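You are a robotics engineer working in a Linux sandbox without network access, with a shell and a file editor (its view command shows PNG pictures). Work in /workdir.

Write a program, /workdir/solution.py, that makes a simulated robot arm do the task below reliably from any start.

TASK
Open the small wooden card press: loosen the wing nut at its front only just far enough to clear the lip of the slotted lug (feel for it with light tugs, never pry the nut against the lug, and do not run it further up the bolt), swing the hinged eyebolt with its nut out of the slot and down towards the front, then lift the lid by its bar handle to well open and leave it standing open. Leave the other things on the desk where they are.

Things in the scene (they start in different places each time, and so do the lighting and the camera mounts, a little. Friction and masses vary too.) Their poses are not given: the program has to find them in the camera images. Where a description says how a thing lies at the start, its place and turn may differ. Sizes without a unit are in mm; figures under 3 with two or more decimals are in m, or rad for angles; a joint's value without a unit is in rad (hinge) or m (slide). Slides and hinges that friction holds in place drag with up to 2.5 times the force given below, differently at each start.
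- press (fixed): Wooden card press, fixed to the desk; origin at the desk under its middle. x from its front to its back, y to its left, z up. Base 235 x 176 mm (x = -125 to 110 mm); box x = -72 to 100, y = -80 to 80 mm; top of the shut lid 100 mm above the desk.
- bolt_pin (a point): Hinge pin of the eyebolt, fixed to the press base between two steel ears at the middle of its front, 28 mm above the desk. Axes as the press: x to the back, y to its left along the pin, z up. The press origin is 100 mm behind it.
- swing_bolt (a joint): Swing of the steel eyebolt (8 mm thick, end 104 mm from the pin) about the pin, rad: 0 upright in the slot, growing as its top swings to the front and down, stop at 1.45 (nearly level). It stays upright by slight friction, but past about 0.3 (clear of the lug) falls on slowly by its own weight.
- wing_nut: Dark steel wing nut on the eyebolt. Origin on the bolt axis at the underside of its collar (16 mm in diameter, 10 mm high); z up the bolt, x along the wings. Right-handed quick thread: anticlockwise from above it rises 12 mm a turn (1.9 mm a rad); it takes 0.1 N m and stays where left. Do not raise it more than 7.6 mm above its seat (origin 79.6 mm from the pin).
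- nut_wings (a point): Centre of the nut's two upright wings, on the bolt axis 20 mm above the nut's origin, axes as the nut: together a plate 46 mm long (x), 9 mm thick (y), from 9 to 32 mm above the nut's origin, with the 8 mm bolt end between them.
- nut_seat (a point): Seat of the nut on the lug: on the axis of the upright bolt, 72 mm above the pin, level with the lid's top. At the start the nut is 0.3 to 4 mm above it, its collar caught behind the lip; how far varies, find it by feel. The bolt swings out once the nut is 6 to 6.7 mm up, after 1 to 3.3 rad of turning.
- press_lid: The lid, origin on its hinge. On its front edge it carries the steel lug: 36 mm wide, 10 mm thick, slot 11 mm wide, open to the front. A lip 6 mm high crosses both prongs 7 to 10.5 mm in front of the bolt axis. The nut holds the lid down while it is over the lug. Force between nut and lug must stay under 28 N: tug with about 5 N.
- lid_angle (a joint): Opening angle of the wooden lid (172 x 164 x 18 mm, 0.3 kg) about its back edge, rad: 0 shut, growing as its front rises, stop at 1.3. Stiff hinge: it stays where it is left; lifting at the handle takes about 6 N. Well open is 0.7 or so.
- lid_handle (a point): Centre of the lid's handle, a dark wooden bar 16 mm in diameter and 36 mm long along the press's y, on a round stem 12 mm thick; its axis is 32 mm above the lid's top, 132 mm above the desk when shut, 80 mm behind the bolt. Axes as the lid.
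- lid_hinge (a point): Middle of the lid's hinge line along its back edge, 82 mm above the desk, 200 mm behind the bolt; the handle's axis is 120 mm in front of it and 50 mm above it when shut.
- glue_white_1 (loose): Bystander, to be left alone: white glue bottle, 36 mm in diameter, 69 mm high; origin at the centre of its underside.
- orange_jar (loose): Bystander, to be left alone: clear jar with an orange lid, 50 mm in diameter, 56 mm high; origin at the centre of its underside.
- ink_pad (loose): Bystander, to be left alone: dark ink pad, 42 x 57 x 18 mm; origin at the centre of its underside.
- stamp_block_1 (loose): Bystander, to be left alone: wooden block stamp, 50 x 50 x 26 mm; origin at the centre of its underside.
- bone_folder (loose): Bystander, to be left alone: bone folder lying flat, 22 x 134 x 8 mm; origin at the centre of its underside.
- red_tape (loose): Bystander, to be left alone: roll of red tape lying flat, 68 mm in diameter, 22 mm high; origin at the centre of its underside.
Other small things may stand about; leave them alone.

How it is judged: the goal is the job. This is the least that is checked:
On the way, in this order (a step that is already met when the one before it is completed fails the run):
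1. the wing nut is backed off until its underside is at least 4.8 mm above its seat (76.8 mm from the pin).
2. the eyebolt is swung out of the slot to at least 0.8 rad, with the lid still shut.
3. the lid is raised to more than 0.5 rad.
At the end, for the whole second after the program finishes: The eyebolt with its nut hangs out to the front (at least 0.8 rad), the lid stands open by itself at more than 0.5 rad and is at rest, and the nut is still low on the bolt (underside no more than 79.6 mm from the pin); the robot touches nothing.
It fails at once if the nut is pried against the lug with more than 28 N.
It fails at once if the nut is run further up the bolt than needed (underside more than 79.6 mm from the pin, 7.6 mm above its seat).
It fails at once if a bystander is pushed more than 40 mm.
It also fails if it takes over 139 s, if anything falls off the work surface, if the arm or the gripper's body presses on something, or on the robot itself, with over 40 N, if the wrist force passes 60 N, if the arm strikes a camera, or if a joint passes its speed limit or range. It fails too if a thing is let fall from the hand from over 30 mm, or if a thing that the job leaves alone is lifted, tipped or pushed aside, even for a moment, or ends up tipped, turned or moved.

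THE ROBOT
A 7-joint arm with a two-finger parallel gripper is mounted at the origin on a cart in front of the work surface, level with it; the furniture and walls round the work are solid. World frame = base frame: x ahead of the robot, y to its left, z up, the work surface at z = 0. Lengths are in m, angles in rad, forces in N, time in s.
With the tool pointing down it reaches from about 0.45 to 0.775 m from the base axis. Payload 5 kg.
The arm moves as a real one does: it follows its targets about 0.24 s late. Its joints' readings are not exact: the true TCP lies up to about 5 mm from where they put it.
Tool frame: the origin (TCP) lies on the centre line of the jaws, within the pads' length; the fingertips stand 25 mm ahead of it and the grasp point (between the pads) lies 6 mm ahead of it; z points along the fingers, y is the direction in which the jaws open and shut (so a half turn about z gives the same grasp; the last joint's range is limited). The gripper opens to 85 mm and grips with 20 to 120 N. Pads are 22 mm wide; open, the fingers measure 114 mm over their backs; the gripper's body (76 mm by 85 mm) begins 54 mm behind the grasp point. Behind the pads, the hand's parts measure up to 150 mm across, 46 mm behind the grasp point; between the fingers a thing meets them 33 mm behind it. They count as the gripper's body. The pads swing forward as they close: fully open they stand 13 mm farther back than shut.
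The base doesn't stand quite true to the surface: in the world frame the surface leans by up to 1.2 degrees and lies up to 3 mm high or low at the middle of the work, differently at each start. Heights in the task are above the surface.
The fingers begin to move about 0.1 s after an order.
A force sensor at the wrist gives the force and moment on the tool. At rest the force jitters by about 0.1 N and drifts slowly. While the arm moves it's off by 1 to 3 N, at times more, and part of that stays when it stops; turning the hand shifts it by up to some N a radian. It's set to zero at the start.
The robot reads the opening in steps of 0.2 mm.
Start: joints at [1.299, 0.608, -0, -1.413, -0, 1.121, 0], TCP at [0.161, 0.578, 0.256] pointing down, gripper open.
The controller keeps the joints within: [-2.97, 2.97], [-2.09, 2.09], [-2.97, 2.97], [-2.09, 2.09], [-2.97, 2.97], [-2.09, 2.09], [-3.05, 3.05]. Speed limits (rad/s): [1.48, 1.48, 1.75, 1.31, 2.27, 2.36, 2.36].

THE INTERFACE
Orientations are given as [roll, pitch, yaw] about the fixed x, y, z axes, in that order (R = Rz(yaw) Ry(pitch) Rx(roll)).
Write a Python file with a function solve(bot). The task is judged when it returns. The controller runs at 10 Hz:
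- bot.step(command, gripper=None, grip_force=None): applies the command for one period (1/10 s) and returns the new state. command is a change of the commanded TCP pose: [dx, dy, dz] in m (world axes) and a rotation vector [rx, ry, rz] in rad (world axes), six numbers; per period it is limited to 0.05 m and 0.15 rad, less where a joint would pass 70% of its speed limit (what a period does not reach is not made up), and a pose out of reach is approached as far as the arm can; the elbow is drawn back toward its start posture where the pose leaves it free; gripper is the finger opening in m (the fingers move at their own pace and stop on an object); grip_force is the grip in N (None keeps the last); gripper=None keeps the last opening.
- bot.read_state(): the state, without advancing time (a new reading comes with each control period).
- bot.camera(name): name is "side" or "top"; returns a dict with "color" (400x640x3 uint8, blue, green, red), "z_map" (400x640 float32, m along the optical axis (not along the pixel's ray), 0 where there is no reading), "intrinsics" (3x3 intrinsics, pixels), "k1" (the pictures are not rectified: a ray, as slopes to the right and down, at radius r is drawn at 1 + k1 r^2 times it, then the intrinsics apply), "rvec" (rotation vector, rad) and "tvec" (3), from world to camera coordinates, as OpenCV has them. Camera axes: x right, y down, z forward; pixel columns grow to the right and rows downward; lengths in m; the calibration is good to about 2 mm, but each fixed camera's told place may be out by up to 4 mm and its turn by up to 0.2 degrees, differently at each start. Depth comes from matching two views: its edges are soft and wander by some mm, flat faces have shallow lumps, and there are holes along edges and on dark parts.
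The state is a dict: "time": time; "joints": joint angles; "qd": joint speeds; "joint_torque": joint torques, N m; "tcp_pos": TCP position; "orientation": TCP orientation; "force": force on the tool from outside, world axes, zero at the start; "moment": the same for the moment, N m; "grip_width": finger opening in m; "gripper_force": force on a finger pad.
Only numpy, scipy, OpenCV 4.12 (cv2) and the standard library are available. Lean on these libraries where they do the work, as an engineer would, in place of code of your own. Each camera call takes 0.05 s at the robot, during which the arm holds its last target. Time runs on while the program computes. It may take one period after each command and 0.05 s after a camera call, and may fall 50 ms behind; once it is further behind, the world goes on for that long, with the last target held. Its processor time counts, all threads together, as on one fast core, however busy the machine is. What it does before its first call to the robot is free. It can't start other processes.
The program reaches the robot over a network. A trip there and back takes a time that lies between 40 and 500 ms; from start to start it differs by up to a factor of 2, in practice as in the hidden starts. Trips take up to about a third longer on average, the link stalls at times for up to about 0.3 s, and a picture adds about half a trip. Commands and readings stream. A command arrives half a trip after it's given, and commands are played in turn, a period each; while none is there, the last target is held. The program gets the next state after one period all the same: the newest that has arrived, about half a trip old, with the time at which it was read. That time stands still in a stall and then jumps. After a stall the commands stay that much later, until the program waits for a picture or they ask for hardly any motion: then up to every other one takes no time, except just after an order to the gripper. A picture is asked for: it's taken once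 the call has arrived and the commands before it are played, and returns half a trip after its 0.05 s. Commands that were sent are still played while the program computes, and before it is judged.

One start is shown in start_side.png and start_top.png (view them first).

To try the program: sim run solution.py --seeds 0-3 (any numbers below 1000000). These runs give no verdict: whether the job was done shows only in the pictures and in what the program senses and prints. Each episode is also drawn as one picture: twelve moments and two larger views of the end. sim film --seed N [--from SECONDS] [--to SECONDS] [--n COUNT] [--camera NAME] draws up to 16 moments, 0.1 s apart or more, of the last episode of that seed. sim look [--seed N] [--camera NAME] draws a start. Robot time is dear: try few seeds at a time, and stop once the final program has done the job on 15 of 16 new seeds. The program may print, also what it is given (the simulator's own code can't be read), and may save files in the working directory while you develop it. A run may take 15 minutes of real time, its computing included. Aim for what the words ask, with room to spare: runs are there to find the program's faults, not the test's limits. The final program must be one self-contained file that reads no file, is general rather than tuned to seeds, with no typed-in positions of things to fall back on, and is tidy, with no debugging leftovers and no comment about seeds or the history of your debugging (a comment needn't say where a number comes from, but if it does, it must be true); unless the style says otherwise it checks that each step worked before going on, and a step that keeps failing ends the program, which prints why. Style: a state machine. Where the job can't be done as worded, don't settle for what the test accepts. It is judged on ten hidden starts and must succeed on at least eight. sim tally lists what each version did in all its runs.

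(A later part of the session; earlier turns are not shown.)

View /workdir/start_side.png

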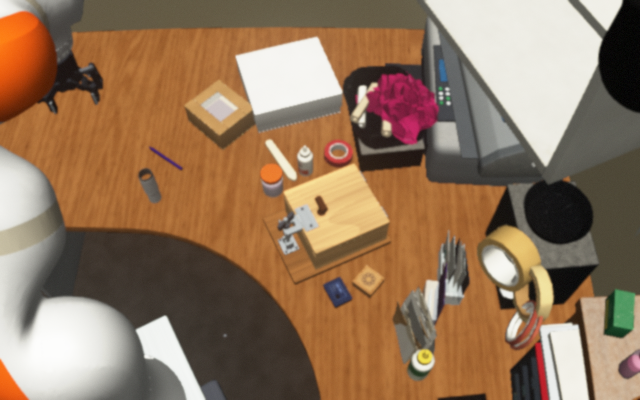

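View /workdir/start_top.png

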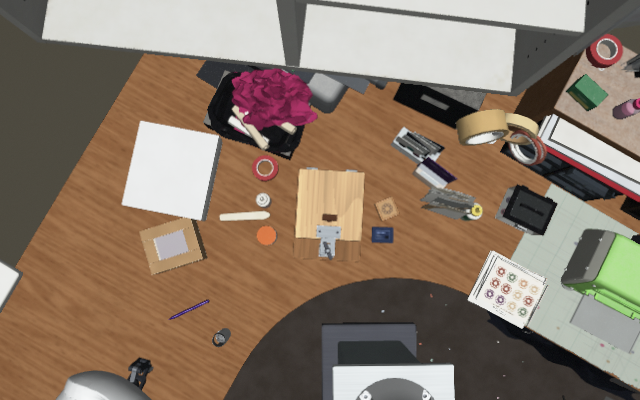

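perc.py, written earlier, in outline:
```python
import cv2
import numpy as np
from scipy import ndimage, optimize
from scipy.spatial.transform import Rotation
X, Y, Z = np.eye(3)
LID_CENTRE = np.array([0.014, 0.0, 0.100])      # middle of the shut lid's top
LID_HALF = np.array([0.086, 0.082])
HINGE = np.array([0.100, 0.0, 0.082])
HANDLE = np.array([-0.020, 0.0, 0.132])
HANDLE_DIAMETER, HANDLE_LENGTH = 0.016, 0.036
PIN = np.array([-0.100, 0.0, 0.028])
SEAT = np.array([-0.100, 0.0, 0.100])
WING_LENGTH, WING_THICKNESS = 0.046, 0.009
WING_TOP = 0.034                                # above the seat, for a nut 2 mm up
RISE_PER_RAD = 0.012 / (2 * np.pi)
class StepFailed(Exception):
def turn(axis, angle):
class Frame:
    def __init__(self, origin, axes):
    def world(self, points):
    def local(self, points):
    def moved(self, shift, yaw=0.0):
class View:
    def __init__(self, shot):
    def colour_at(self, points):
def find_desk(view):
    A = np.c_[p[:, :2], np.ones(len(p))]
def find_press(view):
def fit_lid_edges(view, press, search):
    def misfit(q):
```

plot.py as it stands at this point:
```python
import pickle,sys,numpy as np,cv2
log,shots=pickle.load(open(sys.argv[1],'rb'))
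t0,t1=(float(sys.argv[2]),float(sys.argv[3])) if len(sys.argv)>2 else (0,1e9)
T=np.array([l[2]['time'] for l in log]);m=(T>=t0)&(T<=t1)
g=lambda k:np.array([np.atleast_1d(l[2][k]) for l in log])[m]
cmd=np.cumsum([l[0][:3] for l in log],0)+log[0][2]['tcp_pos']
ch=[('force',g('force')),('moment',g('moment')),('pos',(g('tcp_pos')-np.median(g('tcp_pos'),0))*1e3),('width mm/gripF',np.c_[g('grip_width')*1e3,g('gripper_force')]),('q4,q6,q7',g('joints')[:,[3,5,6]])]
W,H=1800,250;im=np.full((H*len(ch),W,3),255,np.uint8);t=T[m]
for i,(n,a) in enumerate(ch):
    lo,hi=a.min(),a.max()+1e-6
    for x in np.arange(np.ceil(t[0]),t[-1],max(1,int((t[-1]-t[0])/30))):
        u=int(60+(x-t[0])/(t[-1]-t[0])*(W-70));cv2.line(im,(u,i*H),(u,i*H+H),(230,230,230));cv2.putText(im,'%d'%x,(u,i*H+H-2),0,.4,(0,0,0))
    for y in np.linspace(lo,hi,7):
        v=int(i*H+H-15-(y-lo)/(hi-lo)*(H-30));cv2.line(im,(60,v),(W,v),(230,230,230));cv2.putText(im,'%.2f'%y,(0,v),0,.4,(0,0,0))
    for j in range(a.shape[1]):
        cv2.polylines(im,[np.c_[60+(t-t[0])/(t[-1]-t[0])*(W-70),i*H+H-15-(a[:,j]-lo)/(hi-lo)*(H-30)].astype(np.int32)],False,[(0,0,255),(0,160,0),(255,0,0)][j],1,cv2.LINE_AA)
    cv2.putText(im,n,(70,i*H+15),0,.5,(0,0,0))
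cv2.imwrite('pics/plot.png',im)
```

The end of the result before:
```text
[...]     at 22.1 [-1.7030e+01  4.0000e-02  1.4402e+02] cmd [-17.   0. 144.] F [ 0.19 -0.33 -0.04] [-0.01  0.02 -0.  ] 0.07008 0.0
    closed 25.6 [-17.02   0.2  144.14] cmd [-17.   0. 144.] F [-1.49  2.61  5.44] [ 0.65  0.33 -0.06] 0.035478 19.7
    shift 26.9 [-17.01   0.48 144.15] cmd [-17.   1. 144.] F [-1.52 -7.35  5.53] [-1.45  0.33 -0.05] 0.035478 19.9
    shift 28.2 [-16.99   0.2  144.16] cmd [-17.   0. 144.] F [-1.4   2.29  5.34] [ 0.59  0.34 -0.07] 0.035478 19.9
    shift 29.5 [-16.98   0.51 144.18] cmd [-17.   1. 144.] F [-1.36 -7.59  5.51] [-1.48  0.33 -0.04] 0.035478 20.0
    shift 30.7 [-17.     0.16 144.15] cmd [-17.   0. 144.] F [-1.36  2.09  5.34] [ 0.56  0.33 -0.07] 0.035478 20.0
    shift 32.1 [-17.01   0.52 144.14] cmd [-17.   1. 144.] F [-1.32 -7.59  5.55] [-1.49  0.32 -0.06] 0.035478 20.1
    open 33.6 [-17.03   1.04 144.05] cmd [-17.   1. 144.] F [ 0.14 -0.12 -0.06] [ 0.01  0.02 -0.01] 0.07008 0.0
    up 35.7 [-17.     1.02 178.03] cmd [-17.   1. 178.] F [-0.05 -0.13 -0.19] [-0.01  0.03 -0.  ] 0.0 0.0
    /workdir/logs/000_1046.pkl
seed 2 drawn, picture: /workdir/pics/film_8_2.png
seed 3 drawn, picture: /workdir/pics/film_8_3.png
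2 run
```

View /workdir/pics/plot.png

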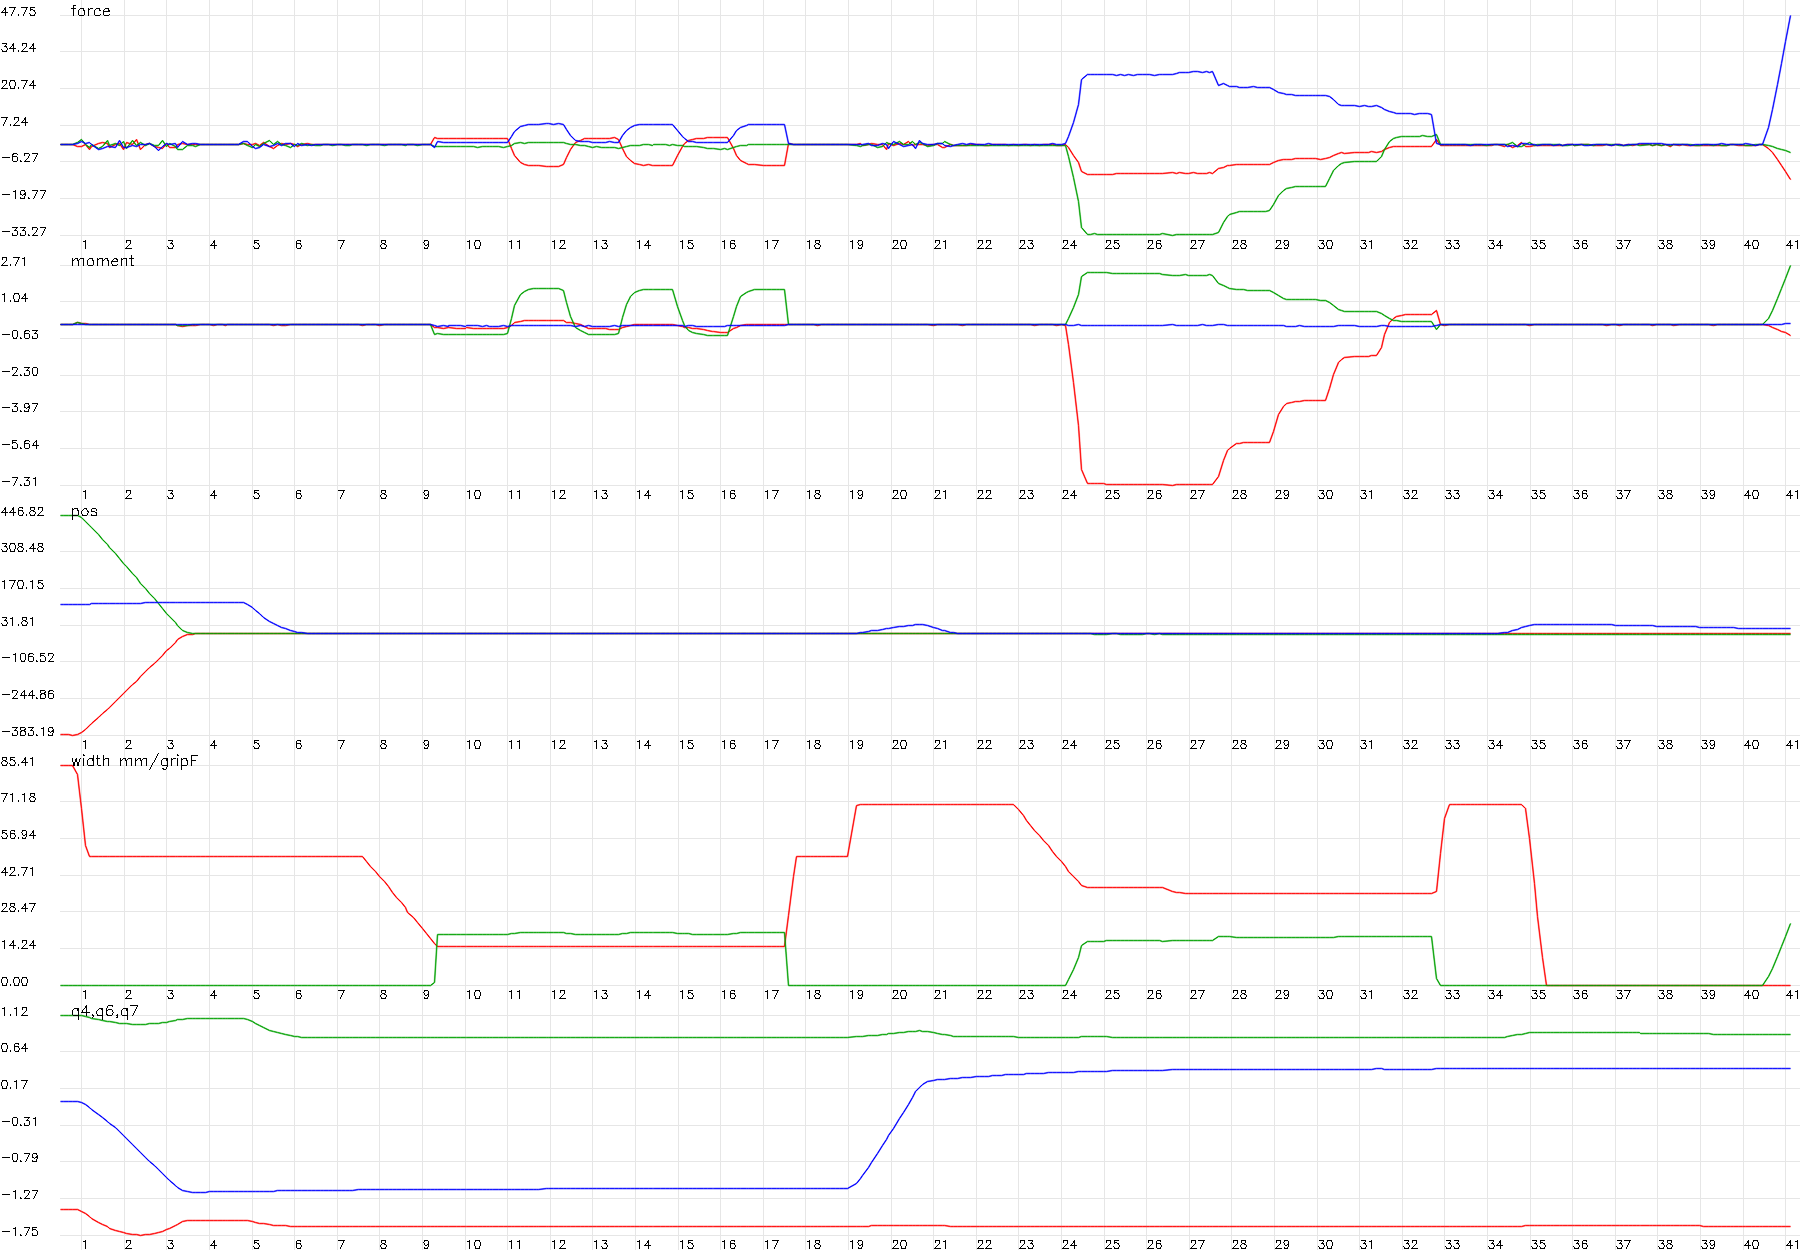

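```bash
cd /workdir; cat > an.py <<'E'
from perc import *
import pickle,sys,glob
np.set_printoptions(precision=3,suppress=True,linewidth=200)
for f in sorted(glob.glob('logs/*')):
    log,shots=pickle.load(open(f,'rb'));P=find_press(View(shots[0][2]))
    for a,b in((8.5,9.7),(23.8,24.9),(39.9,42)):
        for c,g,s in log:
            if a<s['time']<b: print('%.2f'%s['time'],c[2].round(4),g and round(g,4),P.local(s['tcp_pos'])*1e3,s['force']@P.axes,s['moment']@P.axes,'%.1f %.1f'%(s['grip_width']*1e3,s['gripper_force']))
        print()
    for a,b in((1,4),(5,6),(7,8),(19,21),(36,39)):
        S=[s for c,g,s in log if a<s['time']<b];print(a,np.std([s['force'] for s in S],0),np.std([s['moment'] for s in S],0)/.205)
    print([round(s['joints'][2],3) for c,g,s in log[::20]])
E
python an.py
```

View /workdir/pics/film_8_3.png

```text
   edge misfit 0.0012327267206092285 [-0.001 -0.001 -0.001 -0.001]
   edge misfit 0.0012000018070563098 [-0.001 -0.001 -0.001 -0.001]
8.51 0.0 0.018 [-20.036   0.036 144.006] [-0.084 -0.044  0.001] [0.004 0.017 0.002] 28.0 0.0
8.58 0.0 0.016 [-20.033   0.028 144.027] [-0.082  0.084  0.025] [-0.005  0.017 -0.001] 26.1 0.0
8.64 0.0 0.014 [-20.026   0.035 144.045] [-0.178  0.109  0.007] [ 0.004  0.014 -0.001] 24.5 0.0
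8.77 0.0 0.012 [-20.022   0.043 144.021] [0.906 0.25  0.109] [ 0.005 -0.186 -0.002] 22.1 0.5
8.90 0.0 None [-19.37    0.021 144.196] [ 7.611  0.113 -3.074] [ 0.004 -1.557 -0.034] 20.1 3.8
9.01 0.0 None [-18.793   0.02  144.284] [15.327  0.189 -6.77 ] [ 0.02  -3.13  -0.043] 18.2 7.7
9.11 0.0 None [-18.175   0.015 144.425] [ 23.139   0.409 -11.048] [ 0.037 -4.726 -0.059] 16.2 11.5
9.21 0.0 None [-17.901   0.018 144.447] [ 26.656   0.21  -12.274] [ 0.037 -5.475 -0.09 ] 15.1 20.4
9.28 0.0 None [-17.878   0.026 144.478] [ 26.652   0.236 -12.411] [ 0.046 -5.473 -0.099] 15.1 20.4
9.39 0.0 None [-17.892   0.072 144.483] [ 26.675   0.268 -12.373] [ 0.034 -5.481 -0.1  ] 15.1 20.4
9.50 0.0 None [-17.867   0.05  144.49 ] [ 26.712   0.214 -12.376] [ 0.042 -5.481 -0.094] 15.1 20.4
9.61 0.0 None [-17.873   0.033 144.491] [ 26.61    0.239 -12.318] [ 0.038 -5.477 -0.096] 15.1 20.4

23.91 0.0 0.036 [-17.011   0.011 144.041] [ 0.186 -0.063 -0.083] [-0.007  0.013 -0.002] 46.0 0.0
24.01 0.0 0.034 [-17.003  -0.    144.037] [ 0.169 -0.087  0.068] [-0.005  0.026 -0.006] 44.0 0.0
24.08 0.0 0.032 [-17.023   0.019 144.025] [ 0.209 -0.069  0.002] [-0.007  0.015  0.   ] 42.0 0.0
24.16 0.0 None [-17.018   0.014 144.036] [ 0.099 -0.227 -0.211] [ 0.001  0.024 -0.005] 40.5 0.0
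24.30 0.0 None [-17.037   0.035 144.034] [ 0.033 -0.095  0.015] [ 0.004  0.017 -0.001] 38.1 0.0
24.41 0.0 None [-16.997   0.224 144.086] [-0.358  2.975  1.976] [ 0.62   0.131 -0.009] 36.1 1.7
24.51 0.0 None [-17.013   0.225 144.137] [-1.411  2.741  5.539] [ 0.698  0.334 -0.058] 35.5 19.8
24.61 0.0 None [-17.019   0.239 144.127] [-1.433  2.834  5.489] [ 0.693  0.339 -0.051] 35.5 19.8
24.71 0.0 None [-17.027   0.249 144.166] [-1.378  2.725  5.506] [ 0.687  0.346 -0.056] 35.5 19.8
24.81 0.0 None [-17.005   0.229 144.161] [-1.45   2.717  5.502] [ 0.689  0.334 -0.052] 35.5 19.8
24.86 0.0 None [-17.011   0.248 144.159] [-1.388  2.747  5.459] [ 0.684  0.334 -0.058] 35.5 19.8

39.97 -0.0004 None [-17.041   1.063 163.598] [-0.169 -0.131  0.132] [-0.002  0.022  0.007] 0.0 0.0
40.08 -0.0004 None [-17.016   1.04  163.178] [-0.143 -0.11  -0.074] [ 0.     0.027 -0.006] 0.0 0.0
40.19 -0.0004 None [-17.018   1.025 162.707] [-0.292 -0.081  0.118] [ 0.004  0.021 -0.001] 0.0 0.0
40.29 -0.0004 None [-17.033   1.052 162.318] [ 0.118 -0.01   0.109] [ 0.001  0.022 -0.003] 0.0 0.0
40.38 -0.0004 None [-17.032   1.03  161.988] [-0.199 -0.134 -0.105] [-0.004  0.024  0.004] 0.0 0.0
40.48 -0.0004 None [-16.998   1.045 161.575] [ 0.033 -0.152 -0.169] [-0.005  0.012  0.007] 0.0 0.0
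40.60 -0.0004 None [-17.032   1.029 161.071] [-0.653 -0.196  1.959] [ 0.003  0.077 -0.001] 0.0 1.1
40.67 -0.0004 None [-17.024   1.032 160.907] [-1.654 -0.323  7.775] [-0.008  0.374  0.005] -0.0 3.9
40.81 0.0 None [-16.914   1.063 160.64 ] [-4.766 -0.124 20.028] [-0.018  1.05  -0.002] -0.0 10.0
40.88 0.0 None [-16.892   1.033 160.529] [-6.273 -0.162 26.122] [-0.022  1.391  0.   ] -0.0 12.9
40.99 0.0 None [-16.833   1.038 160.274] [-9.067 -0.351 36.701] [-0.028  2.016  0.   ] -0.0 18.3

1 [1.058 0.744 1.183] [0.123 0.079 0.021]
5 [0.485 0.557 0.563] [0.014 0.034 0.021]
7 [0.026 0.049 0.05 ] [0.02  0.019 0.012]
19 [0.723 0.596 0.772] [0.024 0.024 0.017]
36 [0.153 0.106 0.156] [0.024 0.027 0.02 ]
[np.float64(-0.0), np.float64(-0.052), np.float64(-0.057), np.float64(-0.025), np.float64(-0.013), np.float64(-0.007), np.float64(-0.004), np.float64(-0.003), np.float64(-0.002), np.float64(-0.002), np.float64(-0.289), np.float64(-0.149), np.float64(-0.074), np.float64(-0.038), np.float64(-0.019), np.float64(-0.01), np.float64(-0.006), np.float64(-0.004), np.float64(-0.002), np.float64(-0.002), np.float64(-0.002)]
   edge misfit 0.0005945615451402111 [-0.001 -0.    -0.001 -0.001]
   edge misfit 0.0006000176912173139 [-0.001 -0.    -0.001 -0.001]
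8.60 0.0 0.02 [-20.036  -0.003 144.005] [ 0.113 -0.137  0.026] [-0.021 -0.005  0.004] 30.0 0.0
8.66 0.0 0.018 [-20.044   0.006 144.021] [ 0.089 -0.087  0.05 ] [-0.013 -0.003 -0.004] 28.0 0.0
8.79 0.0 0.016 [-20.011  -0.029 144.016] [ 0.092 -0.042  0.124] [-0.015 -0.     0.002] 26.1 0.0
8.88 0.0 0.014 [-20.017   0.031 144.056] [ 0.145 -0.118 -0.017] [-0.022  0.002  0.001] 24.1 0.0
8.99 0.0 0.012 [-20.063   0.007 143.983] [ 0.004 -0.059  0.09 ] [-0.019 -0.002 -0.005] 21.9 0.0
9.10 0.0 None [-20.033   0.012 143.995] [ 0.1   -0.077  0.041] [-0.019  0.001 -0.004] 19.9 0.0
9.19 0.0 None [-20.026  -0.005 144.024] [ 0.133 -0.062  0.124] [-0.017  0.003  0.002] 18.0 0.0
9.28 0.0 None [-19.847   0.006 144.075] [ 2.672 -0.282 -0.869] [-0.044 -0.474 -0.015] 16.0 1.2
9.35 0.0 None [-19.784   0.01  144.124] [ 2.351 -0.24   1.051] [-0.066 -0.449 -0.062] 15.1 19.6
9.48 0.0 None [-19.813  -0.01  144.097] [ 2.388 -0.25   0.788] [-0.066 -0.482 -0.058] 15.1 19.6
9.60 0.0 None [-19.802   0.011 144.132] [ 2.505 -0.332  0.815] [-0.061 -0.475 -0.063] 15.1 19.6
9.62 0.0 None [-19.813   0.033 144.1  ] [ 2.473 -0.279  0.8  ] [-0.064 -0.473 -0.058] 15.1 19.6

23.89 0.0 0.04 [-19.009  -0.013 144.027] [-0.088 -0.261  0.217] [-0.022 -0.007 -0.   ] 49.9 0.0
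24.00 0.0 0.038 [-19.034   0.015 144.031] [-0.109 -0.257  0.181] [-0.015  0.006 -0.001] 48.0 0.0
24.08 0.0 0.036 [-19.036   0.018 144.016] [-0.074 -0.223  0.252] [-0.025  0.002 -0.001] 46.0 0.0
24.17 0.0 0.034 [-19.028  -0.237 144.011] [-0.298 -4.379  2.979] [-0.965  0.056 -0.027] 44.0 2.1
24.28 0.0 0.032 [-18.991  -0.884 144.104] [ -1.284 -12.554   8.256] [-2.735  0.231 -0.027] 42.3 6.1
24.40 0.0 None [-18.947  -1.491 144.19 ] [ -2.05  -21.734  15.077] [-4.781  0.411 -0.027] 40.3 10.7
24.47 0.0 None [-18.895  -2.107 144.284] [ -3.531 -31.679  24.421] [-6.902  0.783 -0.052] 38.5 15.4
24.60 0.0 None [-18.879  -2.343 144.342] [ -4.009 -34.13   26.366] [-7.591  0.841 -0.046] 37.7 17.1
24.69 0.0 None [-18.83   -2.335 144.401] [ -3.967 -34.087  26.262] [-7.587  0.834 -0.048] 37.7 17.1
24.77 0.0 None [-18.86   -2.445 144.347] [ -3.924 -34.026  26.242] [-7.592  0.83  -0.056] 37.7 17.1
24.85 0.0 None [-18.876  -2.391 144.356] [ -4.002 -34.123  26.196] [-7.582  0.839 -0.053] 37.7 17.1

39.98 -0.0004 None [-19.018  -5.017 164.485] [-0.125 -0.145 -0.086] [-0.01   0.008  0.002] 0.0 0.0
40.07 -0.0004 None [-19.06   -4.974 164.137] [-0.373 -0.343  0.277] [-0.02  -0.002 -0.006] 0.0 0.0
40.20 -0.0004 None [-19.047  -4.973 163.617] [-0.181 -0.366  0.067] [-0.017 -0.002 -0.006] 0.0 0.0
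40.30 -0.0004 None [-19.021  -5.013 163.214] [-0.204  0.003 -0.196] [-0.012 -0.007  0.002] 0.0 0.0
40.38 -0.0004 None [-19.031  -5.019 162.869] [-0.054 -0.105 -0.041] [-0.009 -0.002 -0.   ] 0.0 0.0
40.45 -0.0004 None [-19.061  -4.969 162.595] [-0.139  0.048  0.066] [-0.011 -0.005  0.001] 0.0 0.0
40.60 -0.0004 None [-19.004  -4.974 162.093] [-1.329 -0.669  6.294] [-0.117  0.273 -0.002] 0.0 3.2
40.68 0.0 None [-18.976  -4.949 161.926] [-2.841 -1.105 12.882] [-0.251  0.62  -0.004] 0.0 6.4
40.80 0.0 None [-18.94   -4.925 161.694] [-5.218 -2.021 22.334] [-0.469  1.129 -0.007] 0.0 11.1
40.89 0.0 None [-18.901  -4.899 161.529] [-7.137 -2.811 29.94 ] [-0.629  1.548 -0.01 ] 0.0 14.9
40.98 0.0 None [-18.844  -4.895 161.379] [-9.12  -3.614 37.867] [-0.799  1.994 -0.   ] 0.0 18.9
41.10 0.0 None [-18.835  -4.826 161.135] [-11.916  -4.752  47.823] [-1.028  2.556  0.004] 0.0 24.0

1 [0.89  0.882 0.837] [0.116 0.085 0.023]
5 [0.554 0.759 0.563] [0.025 0.017 0.023]
7 [0.052 0.052 0.07 ] [0.03  0.019 0.014]
19 [0.55  0.577 0.638] [0.021 0.026 0.019]
36 [0.146 0.137 0.187] [0.026 0.026 0.03 ]
[np.float64(0.0), np.float64(-0.087), np.float64(-0.081), np.float64(-0.029), np.float64(-0.01), np.float64(-0.001), np.float64(0.004), np.float64(0.006), np.float64(0.007), np.float64(0.007), np.float64(-0.253), np.float64(-0.143), np.float64(-0.068), np.float64(-0.032), np.float64(-0.012), np.float64(-0.001), np.float64(0.004), np.float64(0.006), np.float64(0.007), np.float64(0.007), np.float64(0.007)]
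```

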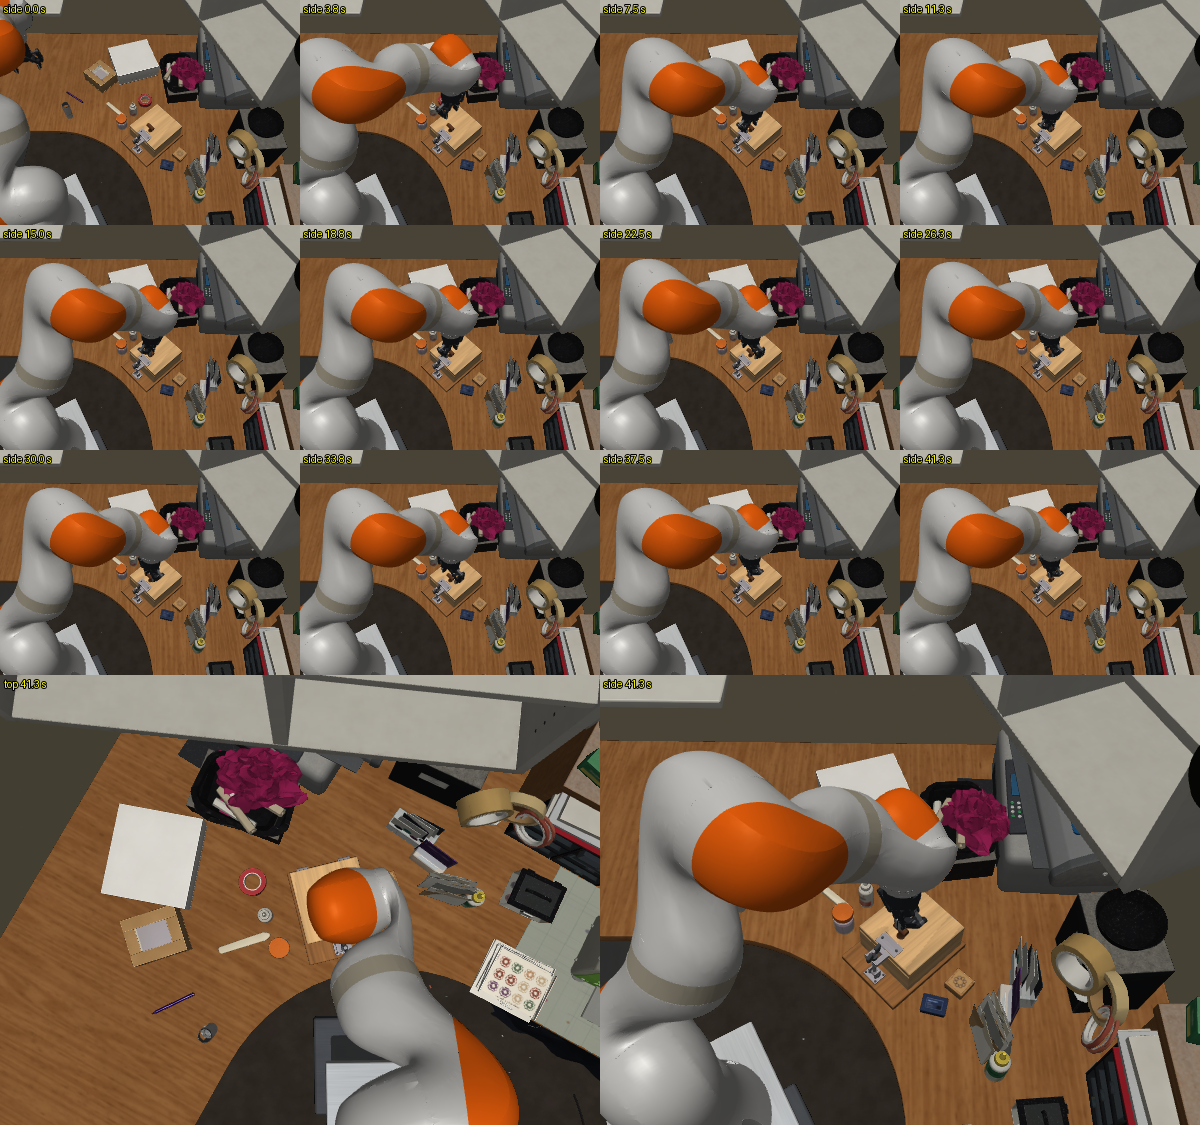

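```bash
cd /workdir; rm logs/*; sed -i "/print('   edge misfit/d;/print('   wings/d" perc.py; cat > body.py <<'E'


def lid_angle_seen(view, press):
    """The opening angle at which most depth readings lie on the lid's top."""
    p = press.local(view.points[view.valid]) - HINGE
    p = p[(np.abs(p[:, 1]) < LID_HALF[1]) & (np.abs(np.hypot(p[:, 0], p[:, 2]) - 0.11) < 0.06)]
    angles = np.arange(0, 1.31, 0.02)
    heights = p[:, ::2] @ np.array([np.sin(angles), np.cos(angles)])
    votes = (np.abs(heights - (LID_CENTRE - HINGE)[2]) < 0.004).sum(axis=0)
    if votes.max() < 300:
        raise StepFailed("the lid is not to be seen")
    return angles[votes.argmax()]


def bolt_angle_seen(view, press):
    """The eyebolt's swing, from the depth readings on the nut's arc."""
    p = press.local(view.points[view.valid]) - PIN
    angles = np.arctan2(-p[:, 0], p[:, 2])
    on_arc = (np.abs(p[:, 1]) < 0.02) & (np.abs(np.hypot(p[:, 0], p[:, 2]) - 0.1) < 0.012)
    angles = angles[on_arc & (angles > -0.2) & (angles < 1.6)]
    if len(angles) < 10:
        raise StepFailed("the nut is not to be seen")
    return np.median(angles)


# ---------------------------------------------------------------- arm

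PERIOD = 0.1
FINGERTIP = 0.025           # ahead of the TCP
SENSOR = 0.192              # behind the TCP
ARM_STIFFNESS = 10e3        # N/m sideways, from the commanded pose to the pads
FINGER_STIFFNESS = 25e3     # N/m sideways, from the measured pose to the pads
GIVE_RATE = 3e-5            # m/s per N; slow enough for a second of delay
WRIST_RANGE = 2.95          # rad of the last joint that are used
LIGHT_GRIP, FIRM_GRIP = 20, 40


class Arm:
    """Streams poses to the robot and keeps the commanded pose and the newest state."""

    def __init__(self, bot):
        self.bot = bot
        self.state = bot.read_state()
        self.pos, self.rot = self.measured_pose()
        self.opening = self.state["grip_width"]
        self.force_zero = self.moment_zero = np.zeros(3)

    def measured_pose(self):
        rot = Rotation.from_euler("xyz", self.state["orientation"]).as_matrix()
        return np.array(self.state["tcp_pos"]), rot

    @property
    def time(self):
        return self.state["time"]

    @property
    def force(self):
        return self.state["force"] - self.force_zero

    @property
    def moment(self):
        return self.state["moment"] - self.moment_zero

    @property
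    def side_force(self):
        """Force across the fingertips, from the moment, which motion disturbs far less."""
        return np.cross(self.moment, self.rot[:, 2]) / (SENSOR + FINGERTIP)

    def send(self, pos, rot, **gripper):
        spin = Rotation.from_matrix(rot @ self.rot.T).as_rotvec()
        self.state = self.bot.step(np.r_[pos - self.pos, spin], **gripper)
        self.pos, self.rot = pos, rot

    def hold(self):
        self.send(self.pos, self.rot)

    def fingers(self, opening, grip=LIGHT_GRIP):
        self.opening = opening
        self.send(self.pos, self.rot, gripper=opening, grip_force=grip)

    def wait_until(self, done, timeout, complaint):
        deadline = self.time + timeout
        while not done():
            if self.time > deadline:
                raise StepFailed(complaint)
            self.hold()

    def wait(self, seconds):
        end = self.time + seconds
        while self.time < end:
            self.hold()

    def average(self, reading, count):
        samples = []
        for _ in range(count):
            self.wait(PERIOD / 2)
            samples.append(reading())
        return np.mean(samples, axis=0)

    def tare(self):
        self.force_zero, self.moment_zero = self.average(
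            lambda: (self.state["force"], self.state["moment"]), 5)

    def is_there(self, distance, angle):
        pos, rot = self.measured_pose()
        return (np.linalg.norm(pos - self.pos) < distance
                and Rotation.from_matrix(rot @ self.rot.T).magnitude() < angle)

    def move(self, pos, rot=None, speed=0.15):
        """A straight move through free space; returns once it has all been sent."""
        start, start_rot = self.pos, self.rot
        spin = Rotation.from_matrix((start_rot if rot is None else rot) @ start_rot.T).as_rotvec()
        for s in ramp(max(np.linalg.norm(pos - start) / speed, np.linalg.norm(spin) / 1.1)):
            self.send(start + s * (pos - start), turn(spin, s) @ start_rot)

    def arrive(self):
        """Wait for the end of a free move, making up what the controller left out of it."""
        target = self.pos, self.rot
        for _ in range(2):
            deadline = self.time + 2.5
            while self.time < deadline:
                if self.is_there(0.0003, 0.004):
                    return
                self.hold()
            if np.linalg.norm(self.force) > 10:
                raise StepFailed("the hand is obstructed")
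            self.pos, self.rot = self.measured_pose()
            self.move(*target)
        raise StepFailed("the arm does not reach its target")

    def open_to(self, opening):
        self.fingers(opening)
        self.wait_until(lambda: abs(self.state["grip_width"] - opening) < 0.002, 3,
                        "the fingers do not open")

    def close_on(self, size, grip, name):
        """Close the jaws, gently over the last stretch, and check what they hold."""
        for opening in np.arange(size + 0.006, size - 0.002, -0.001):
            self.fingers(opening)
        self.fingers(0.0, grip)
        self.wait_until(lambda: self.state["gripper_force"] > 0.7 * grip, 3,
                        f"no grip on the {name}")
        self.check_holding(size, name)

    def check_holding(self, size, name):
        if abs(self.state["grip_width"] - size) > 0.004:
            raise StepFailed(f"the jaws do not hold the {name}")


def ramp(duration):
    """Fractions of a move, one per period, with a soft start and end."""
    ease = np.array([1, 2, 1]) / 4
    return np.cumsum(np.convolve(np.ones(n := int(duration / PERIOD) + 1) / n, ease))


# ---------------------------------------------------------------- the job

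HOVER = 0.185               # TCP height at which the fingers pass over handle and nut
TOUCH_GAP = 0.011           # covers the errors of camera and arm together
PAD_PIVOT = 0.007           # from the fingertips back to the middle of the grip on the wings
NUT_GRIP_RADIUS = 0.100     # from the pin to that point when the nut is first gripped
SAFE_TURN = 1.2             # rad that even the highest nut needs to clear the lip
TURN_STEP = 0.2             # rad between tugs; the window above the lip is 0.47 rad
MAX_TURN = 3.6              # rad by which even the lowest nut is clear
TUG_FORCE, CAUGHT_FORCE = 5.0, 3.5
SLACK = 0.007               # rad of swing: midway between upright and the lip
RIGID_SWING = 0.06          # rad up to which the hand leans with the bolt
BOLT_DOWN = 1.25
LID_OPEN = 0.78
MAX_TRIES = 3


class Job:
    """State machine: each state checks its own result and returns the next state."""

    def __init__(self, bot):
        self.bot, self.arm = bot, Arm(bot)
        self.seen = None            # the press as the top camera has it
        self.press = None           # the press as the arm feels it
        self.yaw = 0.0              # of the wings, and of the hand on them
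        self.turned = 0.0           # by which the nut has been loosened
        self.swing = SLACK          # commanded angle of the bolt
        self.free_swing = SLACK     # how far the bolt is known to swing freely
        self.give = np.zeros(3)     # by which the hand has yielded to contact forces

    def hand(self, yaw):
        """Pointing down on the press, with the pads' faces along the given direction."""
        return self.press.axes @ turn(Z, yaw) @ turn(X, np.pi)

    def go_to(self, point, yaw, opening):
        """Rise, cross over the press and come down with the TCP at a point of it."""
        arm = self.arm
        here = self.press.local(arm.pos)
        if here[2] < HOVER - 0.001:
            arm.move(self.press.world([*here[:2], HOVER]), speed=0.1)
        arm.fingers(opening)
        arm.move(self.press.world([*point[:2], HOVER]), self.hand(yaw))
        arm.move(self.press.world(point), speed=0.07)
        arm.arrive()
        arm.tare()

    def yield_to_force(self, free_direction):
        """Let the hand drift with the contact force, except along the way the part moves."""
        force = self.arm.force @ self.press.axes
        self.give += GIVE_RATE * PERIOD * (force - (force @ free_direction) * free_direction)

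    # -- finding the press

    def look(self):
        view = View(self.bot.camera("top"))
        self.seen = self.press = find_press(view)
        self.yaw = find_wings(view, self.press)
        print('DBG wings', self.yaw, self.press.world(SEAT))
        return self.approach

    def approach(self):
        height = max(self.press.local(self.arm.pos)[2], HOVER)
        self.arm.move(self.press.world([*HANDLE[:2], height]), self.hand(0), speed=0.25)
        return self.feel_handle_end

    def touch_handle(self, axis, yaw, size):
        """Close one finger on the handle; returns where it touched and the bar's offset."""
        arm = self.arm
        off_centre = 0.009          # so that one finger comes first
        opening = size + 2 * (off_centre + TOUCH_GAP)
        self.go_to(HANDLE + off_centre * axis + 0.008 * Z, yaw, opening)
        direction = self.press.axes @ axis
        while abs(arm.side_force @ direction) < 1:
            if arm.opening < size - 0.006:
                raise StepFailed("the handle is not where it was seen")
            arm.fingers(arm.opening - 0.0007)
        arm.fingers(arm.state["grip_width"] - 0.002)
        arm.wait(1.0)
        force, moment, tcp = arm.average(
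            lambda: (arm.force, arm.moment, self.press.local(arm.state["tcp_pos"])), 6)
        force, moment = force @ self.press.axes, moment @ self.press.axes
        push, width = force @ axis, arm.state["grip_width"]
        arm.fingers(opening)
        if abs(push) < 4:
            raise StepFailed("no firm touch on the handle")
        finger = np.sign(push) * width / 2
        offset = (tcp - HANDLE) @ axis + finger + push / FINGER_STIFFNESS - np.sign(push) * size / 2
        lever = (np.cross(Z, axis) @ moment + finger * force[2]) / push
        print('DBG touch', arm.time, force.round(2), width, offset, tcp[2] + SENSOR + lever - HANDLE[2])
        return offset, tcp[2] + SENSOR + lever - HANDLE[2]

    def feel_handle_end(self):
        sideways, _ = self.touch_handle(Y, 0, HANDLE_LENGTH)
        self.press = self.press.moved(sideways * Y)
        return self.feel_handle_side

    def feel_handle_side(self):
        """The round bar meets the pad at the height of its axis, so this gives z as well."""
        backwards, upwards = self.touch_handle(X, -np.pi / 2, HANDLE_DIAMETER)
        if abs(upwards) > TOUCH_GAP:
            raise StepFailed("the handle is felt at another height than it was seen")
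        self.press = self.press.moved([backwards, 0, upwards])
        lowest = self.straight_wrist_yaw() - WRIST_RANGE
        self.yaw = lowest + (self.yaw - lowest) % np.pi
        return self.grip_nut

    # -- the nut and the bolt

    def straight_wrist_yaw(self):
        """The hand's yaw over the nut with the last joint in the middle of its range."""
        outwards = self.press.world(SEAT) @ self.press.axes
        return np.arctan2(outwards[1], outwards[0])

    def nut_radius(self):
        return NUT_GRIP_RADIUS + RISE_PER_RAD * self.turned

    def nut_pose(self):
        """The hand's pose on the wings.

        It first leans with the bolt; further out the arm could not follow that, so the
        wings pivot between the pads while the hand leans back, away from the robot's base.
        """
        bolt = turn(Y, -self.swing)
        lean = min(self.swing, RIGID_SWING - 0.35 * (self.swing - RIGID_SWING))
        jaws = bolt @ turn(Z, self.yaw) @ -Y
        across = np.cross(jaws, turn(Y, -lean) @ -Z)
        across /= np.linalg.norm(across)
        ahead = np.cross(across, jaws)
        tcp = PIN + self.give + bolt @ Z * self.nut_radius() - (FINGERTIP - PAD_PIVOT) * ahead
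        return self.press.world(tcp), self.press.axes @ np.c_[across, jaws, ahead]

    def measured_swing(self):
        pos, rot = self.arm.measured_pose()
        grip = self.press.local(pos + (FINGERTIP - PAD_PIVOT) * rot[:, 2]) - PIN - self.give
        return np.arctan2(-grip[0], grip[2])

    def swing_to(self, swing, rate):
        start = self.swing
        for s in ramp(abs(swing - start) / rate):
            self.swing = start + s * (swing - start)
            self.arm.send(*self.nut_pose())

    def turn_nut(self, angle):
        yaw, turned = self.yaw, self.turned
        for s in ramp(angle / 0.5):
            self.yaw, self.turned = yaw + s * angle, turned + s * angle
            self.yield_to_force(np.zeros(3) if angle > TURN_STEP else X)
            self.arm.send(*self.nut_pose())
        self.arm.wait_until(lambda: self.arm.is_there(0.002, 0.02), 3, "the nut does not turn")
        self.arm.check_holding(WING_THICKNESS, "wings")

    def grip_nut(self):
        self.go_to(self.press.local(self.nut_pose()[0]), self.yaw, 0.030)
        self.arm.move(*self.nut_pose())
        self.arm.close_on(WING_THICKNESS, FIRM_GRIP, "wings")
        for _ in range(15):
            self.yield_to_force(np.zeros(3))
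            self.arm.send(*self.nut_pose())
        print('DBG grip', self.arm.time, self.give*1e3, self.arm.state['grip_width'])
        return self.tug if self.turned else self.loosen

    def loosen(self):
        self.turn_nut(SAFE_TURN - self.turned)
        room = self.straight_wrist_yaw() + WRIST_RANGE - self.yaw
        return self.tug if room > MAX_TURN - self.turned else self.unwind_wrist

    def unwind_wrist(self):
        self.arm.open_to(0.030)
        self.arm.move(self.press.world([*SEAT[:2], HOVER]), speed=0.1)
        self.arm.move(self.arm.pos, self.hand(self.yaw - np.pi / 2))
        self.yaw -= np.pi
        return self.grip_nut

    def tug(self):
        """Draw the nut forward, never more than a light tug ahead of where it has come to."""
        arm, radius = self.arm, self.nut_radius()
        reached = self.free_swing
        self.swing_to(reached, 0.15)
        deadline = arm.time + 20
        while arm.time < deadline:
            pull = arm.side_force @ self.press.axes[:, 0]
            now = self.measured_swing() - pull / FINGER_STIFFNESS / radius
            if pull > CAUGHT_FORCE:
                print('DBG caught t=%.1f wing %.2f h %.2f at %.2f mm pull %.1f' % (arm.time, self.yaw % (2*np.pi), ((self.yaw-.8) % np.pi+.8)*1.91, now*radius*1e3, pull), (arm.force@self.press.axes).round(1), (self.give*1e3).round(2))
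                self.free_swing = now
                return self.loosen_a_little
            if now > RIGID_SWING:
                print('DBG free t=%.1f wing %.2f' % (arm.time, self.yaw % (2*np.pi)))
                return self.clear_lip
            reached = max(reached, now)
            self.swing = reached + TUG_FORCE / ARM_STIFFNESS / radius
            arm.send(*self.nut_pose())
        raise StepFailed("the tug neither catches nor comes free")

    def loosen_a_little(self):
        self.swing_to(min(SLACK, self.free_swing - SLACK), 0.15)
        if self.turned + TURN_STEP > MAX_TURN:
            raise StepFailed("the nut is still caught though it must be above the lip")
        self.turn_nut(TURN_STEP)
        return self.tug

    def clear_lip(self):
        self.swing_to(SLACK, 0.15)
        self.turn_nut(0.15)
        return self.swing_down

    def swing_down(self):
        arm = self.arm
        arm.fingers(0.0, LIGHT_GRIP)
        self.swing_to(RIGID_SWING, 0.15)
        while self.swing < BOLT_DOWN:
            self.swing += PERIOD * np.interp(self.swing, [0.14, 0.3], [0.025, 0.25])
            self.yield_to_force(turn(Y, -self.swing) @ X)
            arm.send(*self.nut_pose())
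            if np.linalg.norm(arm.force) > 25:
                raise StepFailed("the bolt resists")
        arm.wait_until(lambda: arm.is_there(0.003, 0.02), 3, "the arm does not follow the bolt")
        arm.check_holding(WING_THICKNESS, "wings")
        return self.release_nut

    def release_nut(self):
        arm = self.arm
        arm.open_to(0.035)
        arm.move(arm.pos - 0.05 * arm.rot[:, 2], speed=0.08)
        arm.move(self.press.world(SEAT + (HOVER + 0.02 - SEAT[2]) * Z), self.hand(self.yaw / 2))
        return self.grip_handle

    # -- the lid

    def handle_pose(self, angle):
        """The upright hand holding the bar by its ends, about which the bar can pivot."""
        bar = HINGE + turn(Y, angle) @ (HANDLE - HINGE)
        return self.press.world(bar + self.give + 0.011 * Z), self.hand(0)

    def grip_handle(self):
        self.give = np.zeros(3)
        self.go_to(self.press.local(self.handle_pose(0)[0]), 0, HANDLE_LENGTH + 0.02)
        print('DBG bolt', bolt_angle_seen(View(self.bot.camera("side")), self.seen))
        self.arm.close_on(HANDLE_LENGTH, FIRM_GRIP, "handle")
        return self.lift_lid

    def lift_lid(self):
        arm = self.arm
        for s in ramp(LID_OPEN / 0.15):
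            along = turn(Y, s * LID_OPEN) @ np.cross(Y, HANDLE - HINGE)
            self.yield_to_force(along / np.linalg.norm(along))
            arm.send(*self.handle_pose(s * LID_OPEN))
            if np.linalg.norm(arm.force) > 35:
                raise StepFailed("the lid resists")
        arm.wait_until(lambda: arm.is_there(0.003, 0.02), 3, "the arm does not follow the lid")
        arm.check_holding(HANDLE_LENGTH, "handle")
        return self.withdraw

    def withdraw(self):
        arm = self.arm
        arm.open_to(HANDLE_LENGTH + 0.02)
        arm.move(arm.pos + 0.08 * Z, speed=0.1)
        arm.move(arm.pos + 0.2 * self.press.axes[:, 1] - 0.08 * self.press.axes[:, 0])
        arm.arrive()
        return self.inspect

    def inspect(self):
        for name in ('top','side'):
            view = View(self.bot.camera(name))
            print('DBG', name, lid_angle_seen(view, self.seen), bolt_angle_seen(view, self.seen))

    def run(self):
        state = self.look
        while state:
            try:
                if state.__name__ not in ('tug','loosen_a_little'): print('DBG', state.__name__, round(self.arm.time,1))
                state = state()
            except StepFailed as why:
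                print(state.__name__, why); self.arm.fingers(0.03); self.arm.wait(1); return


def solve(bot):
    Job(bot).run()
E
cat perc.py body.py logwrap.py > exp.py; sim run exp.py --seeds 0; python plot.py $(ls logs/*|tail -1)
```

View /workdir/pics/plot.png

```text
seed 0: ran (120.29 s)
  peaks (forces smoothed over 0.04 s; joint_speed as a share of its limit): {'wrist_N': 20.94, 'joint_speed': 0.42}
  printed:
    DBG look 0.0
    DBG wings 1.4922565104551517 [0.48135555 0.14591354 0.09869896]
    DBG approach 0.0
    DBG feel_handle_end 3.0
    DBG touch 10.8583 [-0.35 -9.37  5.28] 0.056721 -0.0024400257365274104 0.0038309702237347143
    DBG feel_handle_side 10.9
    DBG touch 21.275 [-11.21  -0.45   7.29] 0.030441000000000003 0.0005435780503803053 -2.025274490177753e-05
    DBG grip_nut 21.3
    DBG grip 28.1833 [-0.00063759 -0.02037638  0.11838444] 0.007884
    DBG loosen 28.2
    DBG caught t=38.8 wing 5.83 h 5.14 at 1.91 mm pull 3.5 [ 3.8  2.4 -2.5] [ 0.07 -0.05  0.13]
    DBG caught t=48.6 wing 6.03 h 5.52 at 2.97 mm pull 3.5 [ 3.7  2.7 -1.4] [0.07 0.   0.09]
    DBG caught t=60.3 wing 6.23 h 5.91 at 3.80 mm pull 3.5 [ 3.8  3.5 -1.4] [0.07 0.06 0.08]
    DBG caught t=76.8 wing 0.15 h 6.29 at 5.93 mm pull 3.5 [ 3.6  3.9 -1.9] [0.07 0.13 0.07]
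    DBG caught t=82.6 wing 0.35 h 6.67 at 6.18 mm pull 3.5 [ 3.3  4.5 -2.3] [0.07 0.21 0.07]
    DBG free t=86.3 wing 0.55
    DBG clear_lip 86.3
    DBG swing_down 88.1
    DBG release_nut 98.4
    DBG grip_handle 101.3
    DBG bolt 1.4433883444543358
    DBG lift_lid 106.6
    DBG withdraw 112.6
    DBG inspect 116.9
    inspect the nut is not to be seen
    /workdir/logs/000_1126.pkl
seed 0 drawn, picture: /workdir/pics/film_9_0.png
1 run
```

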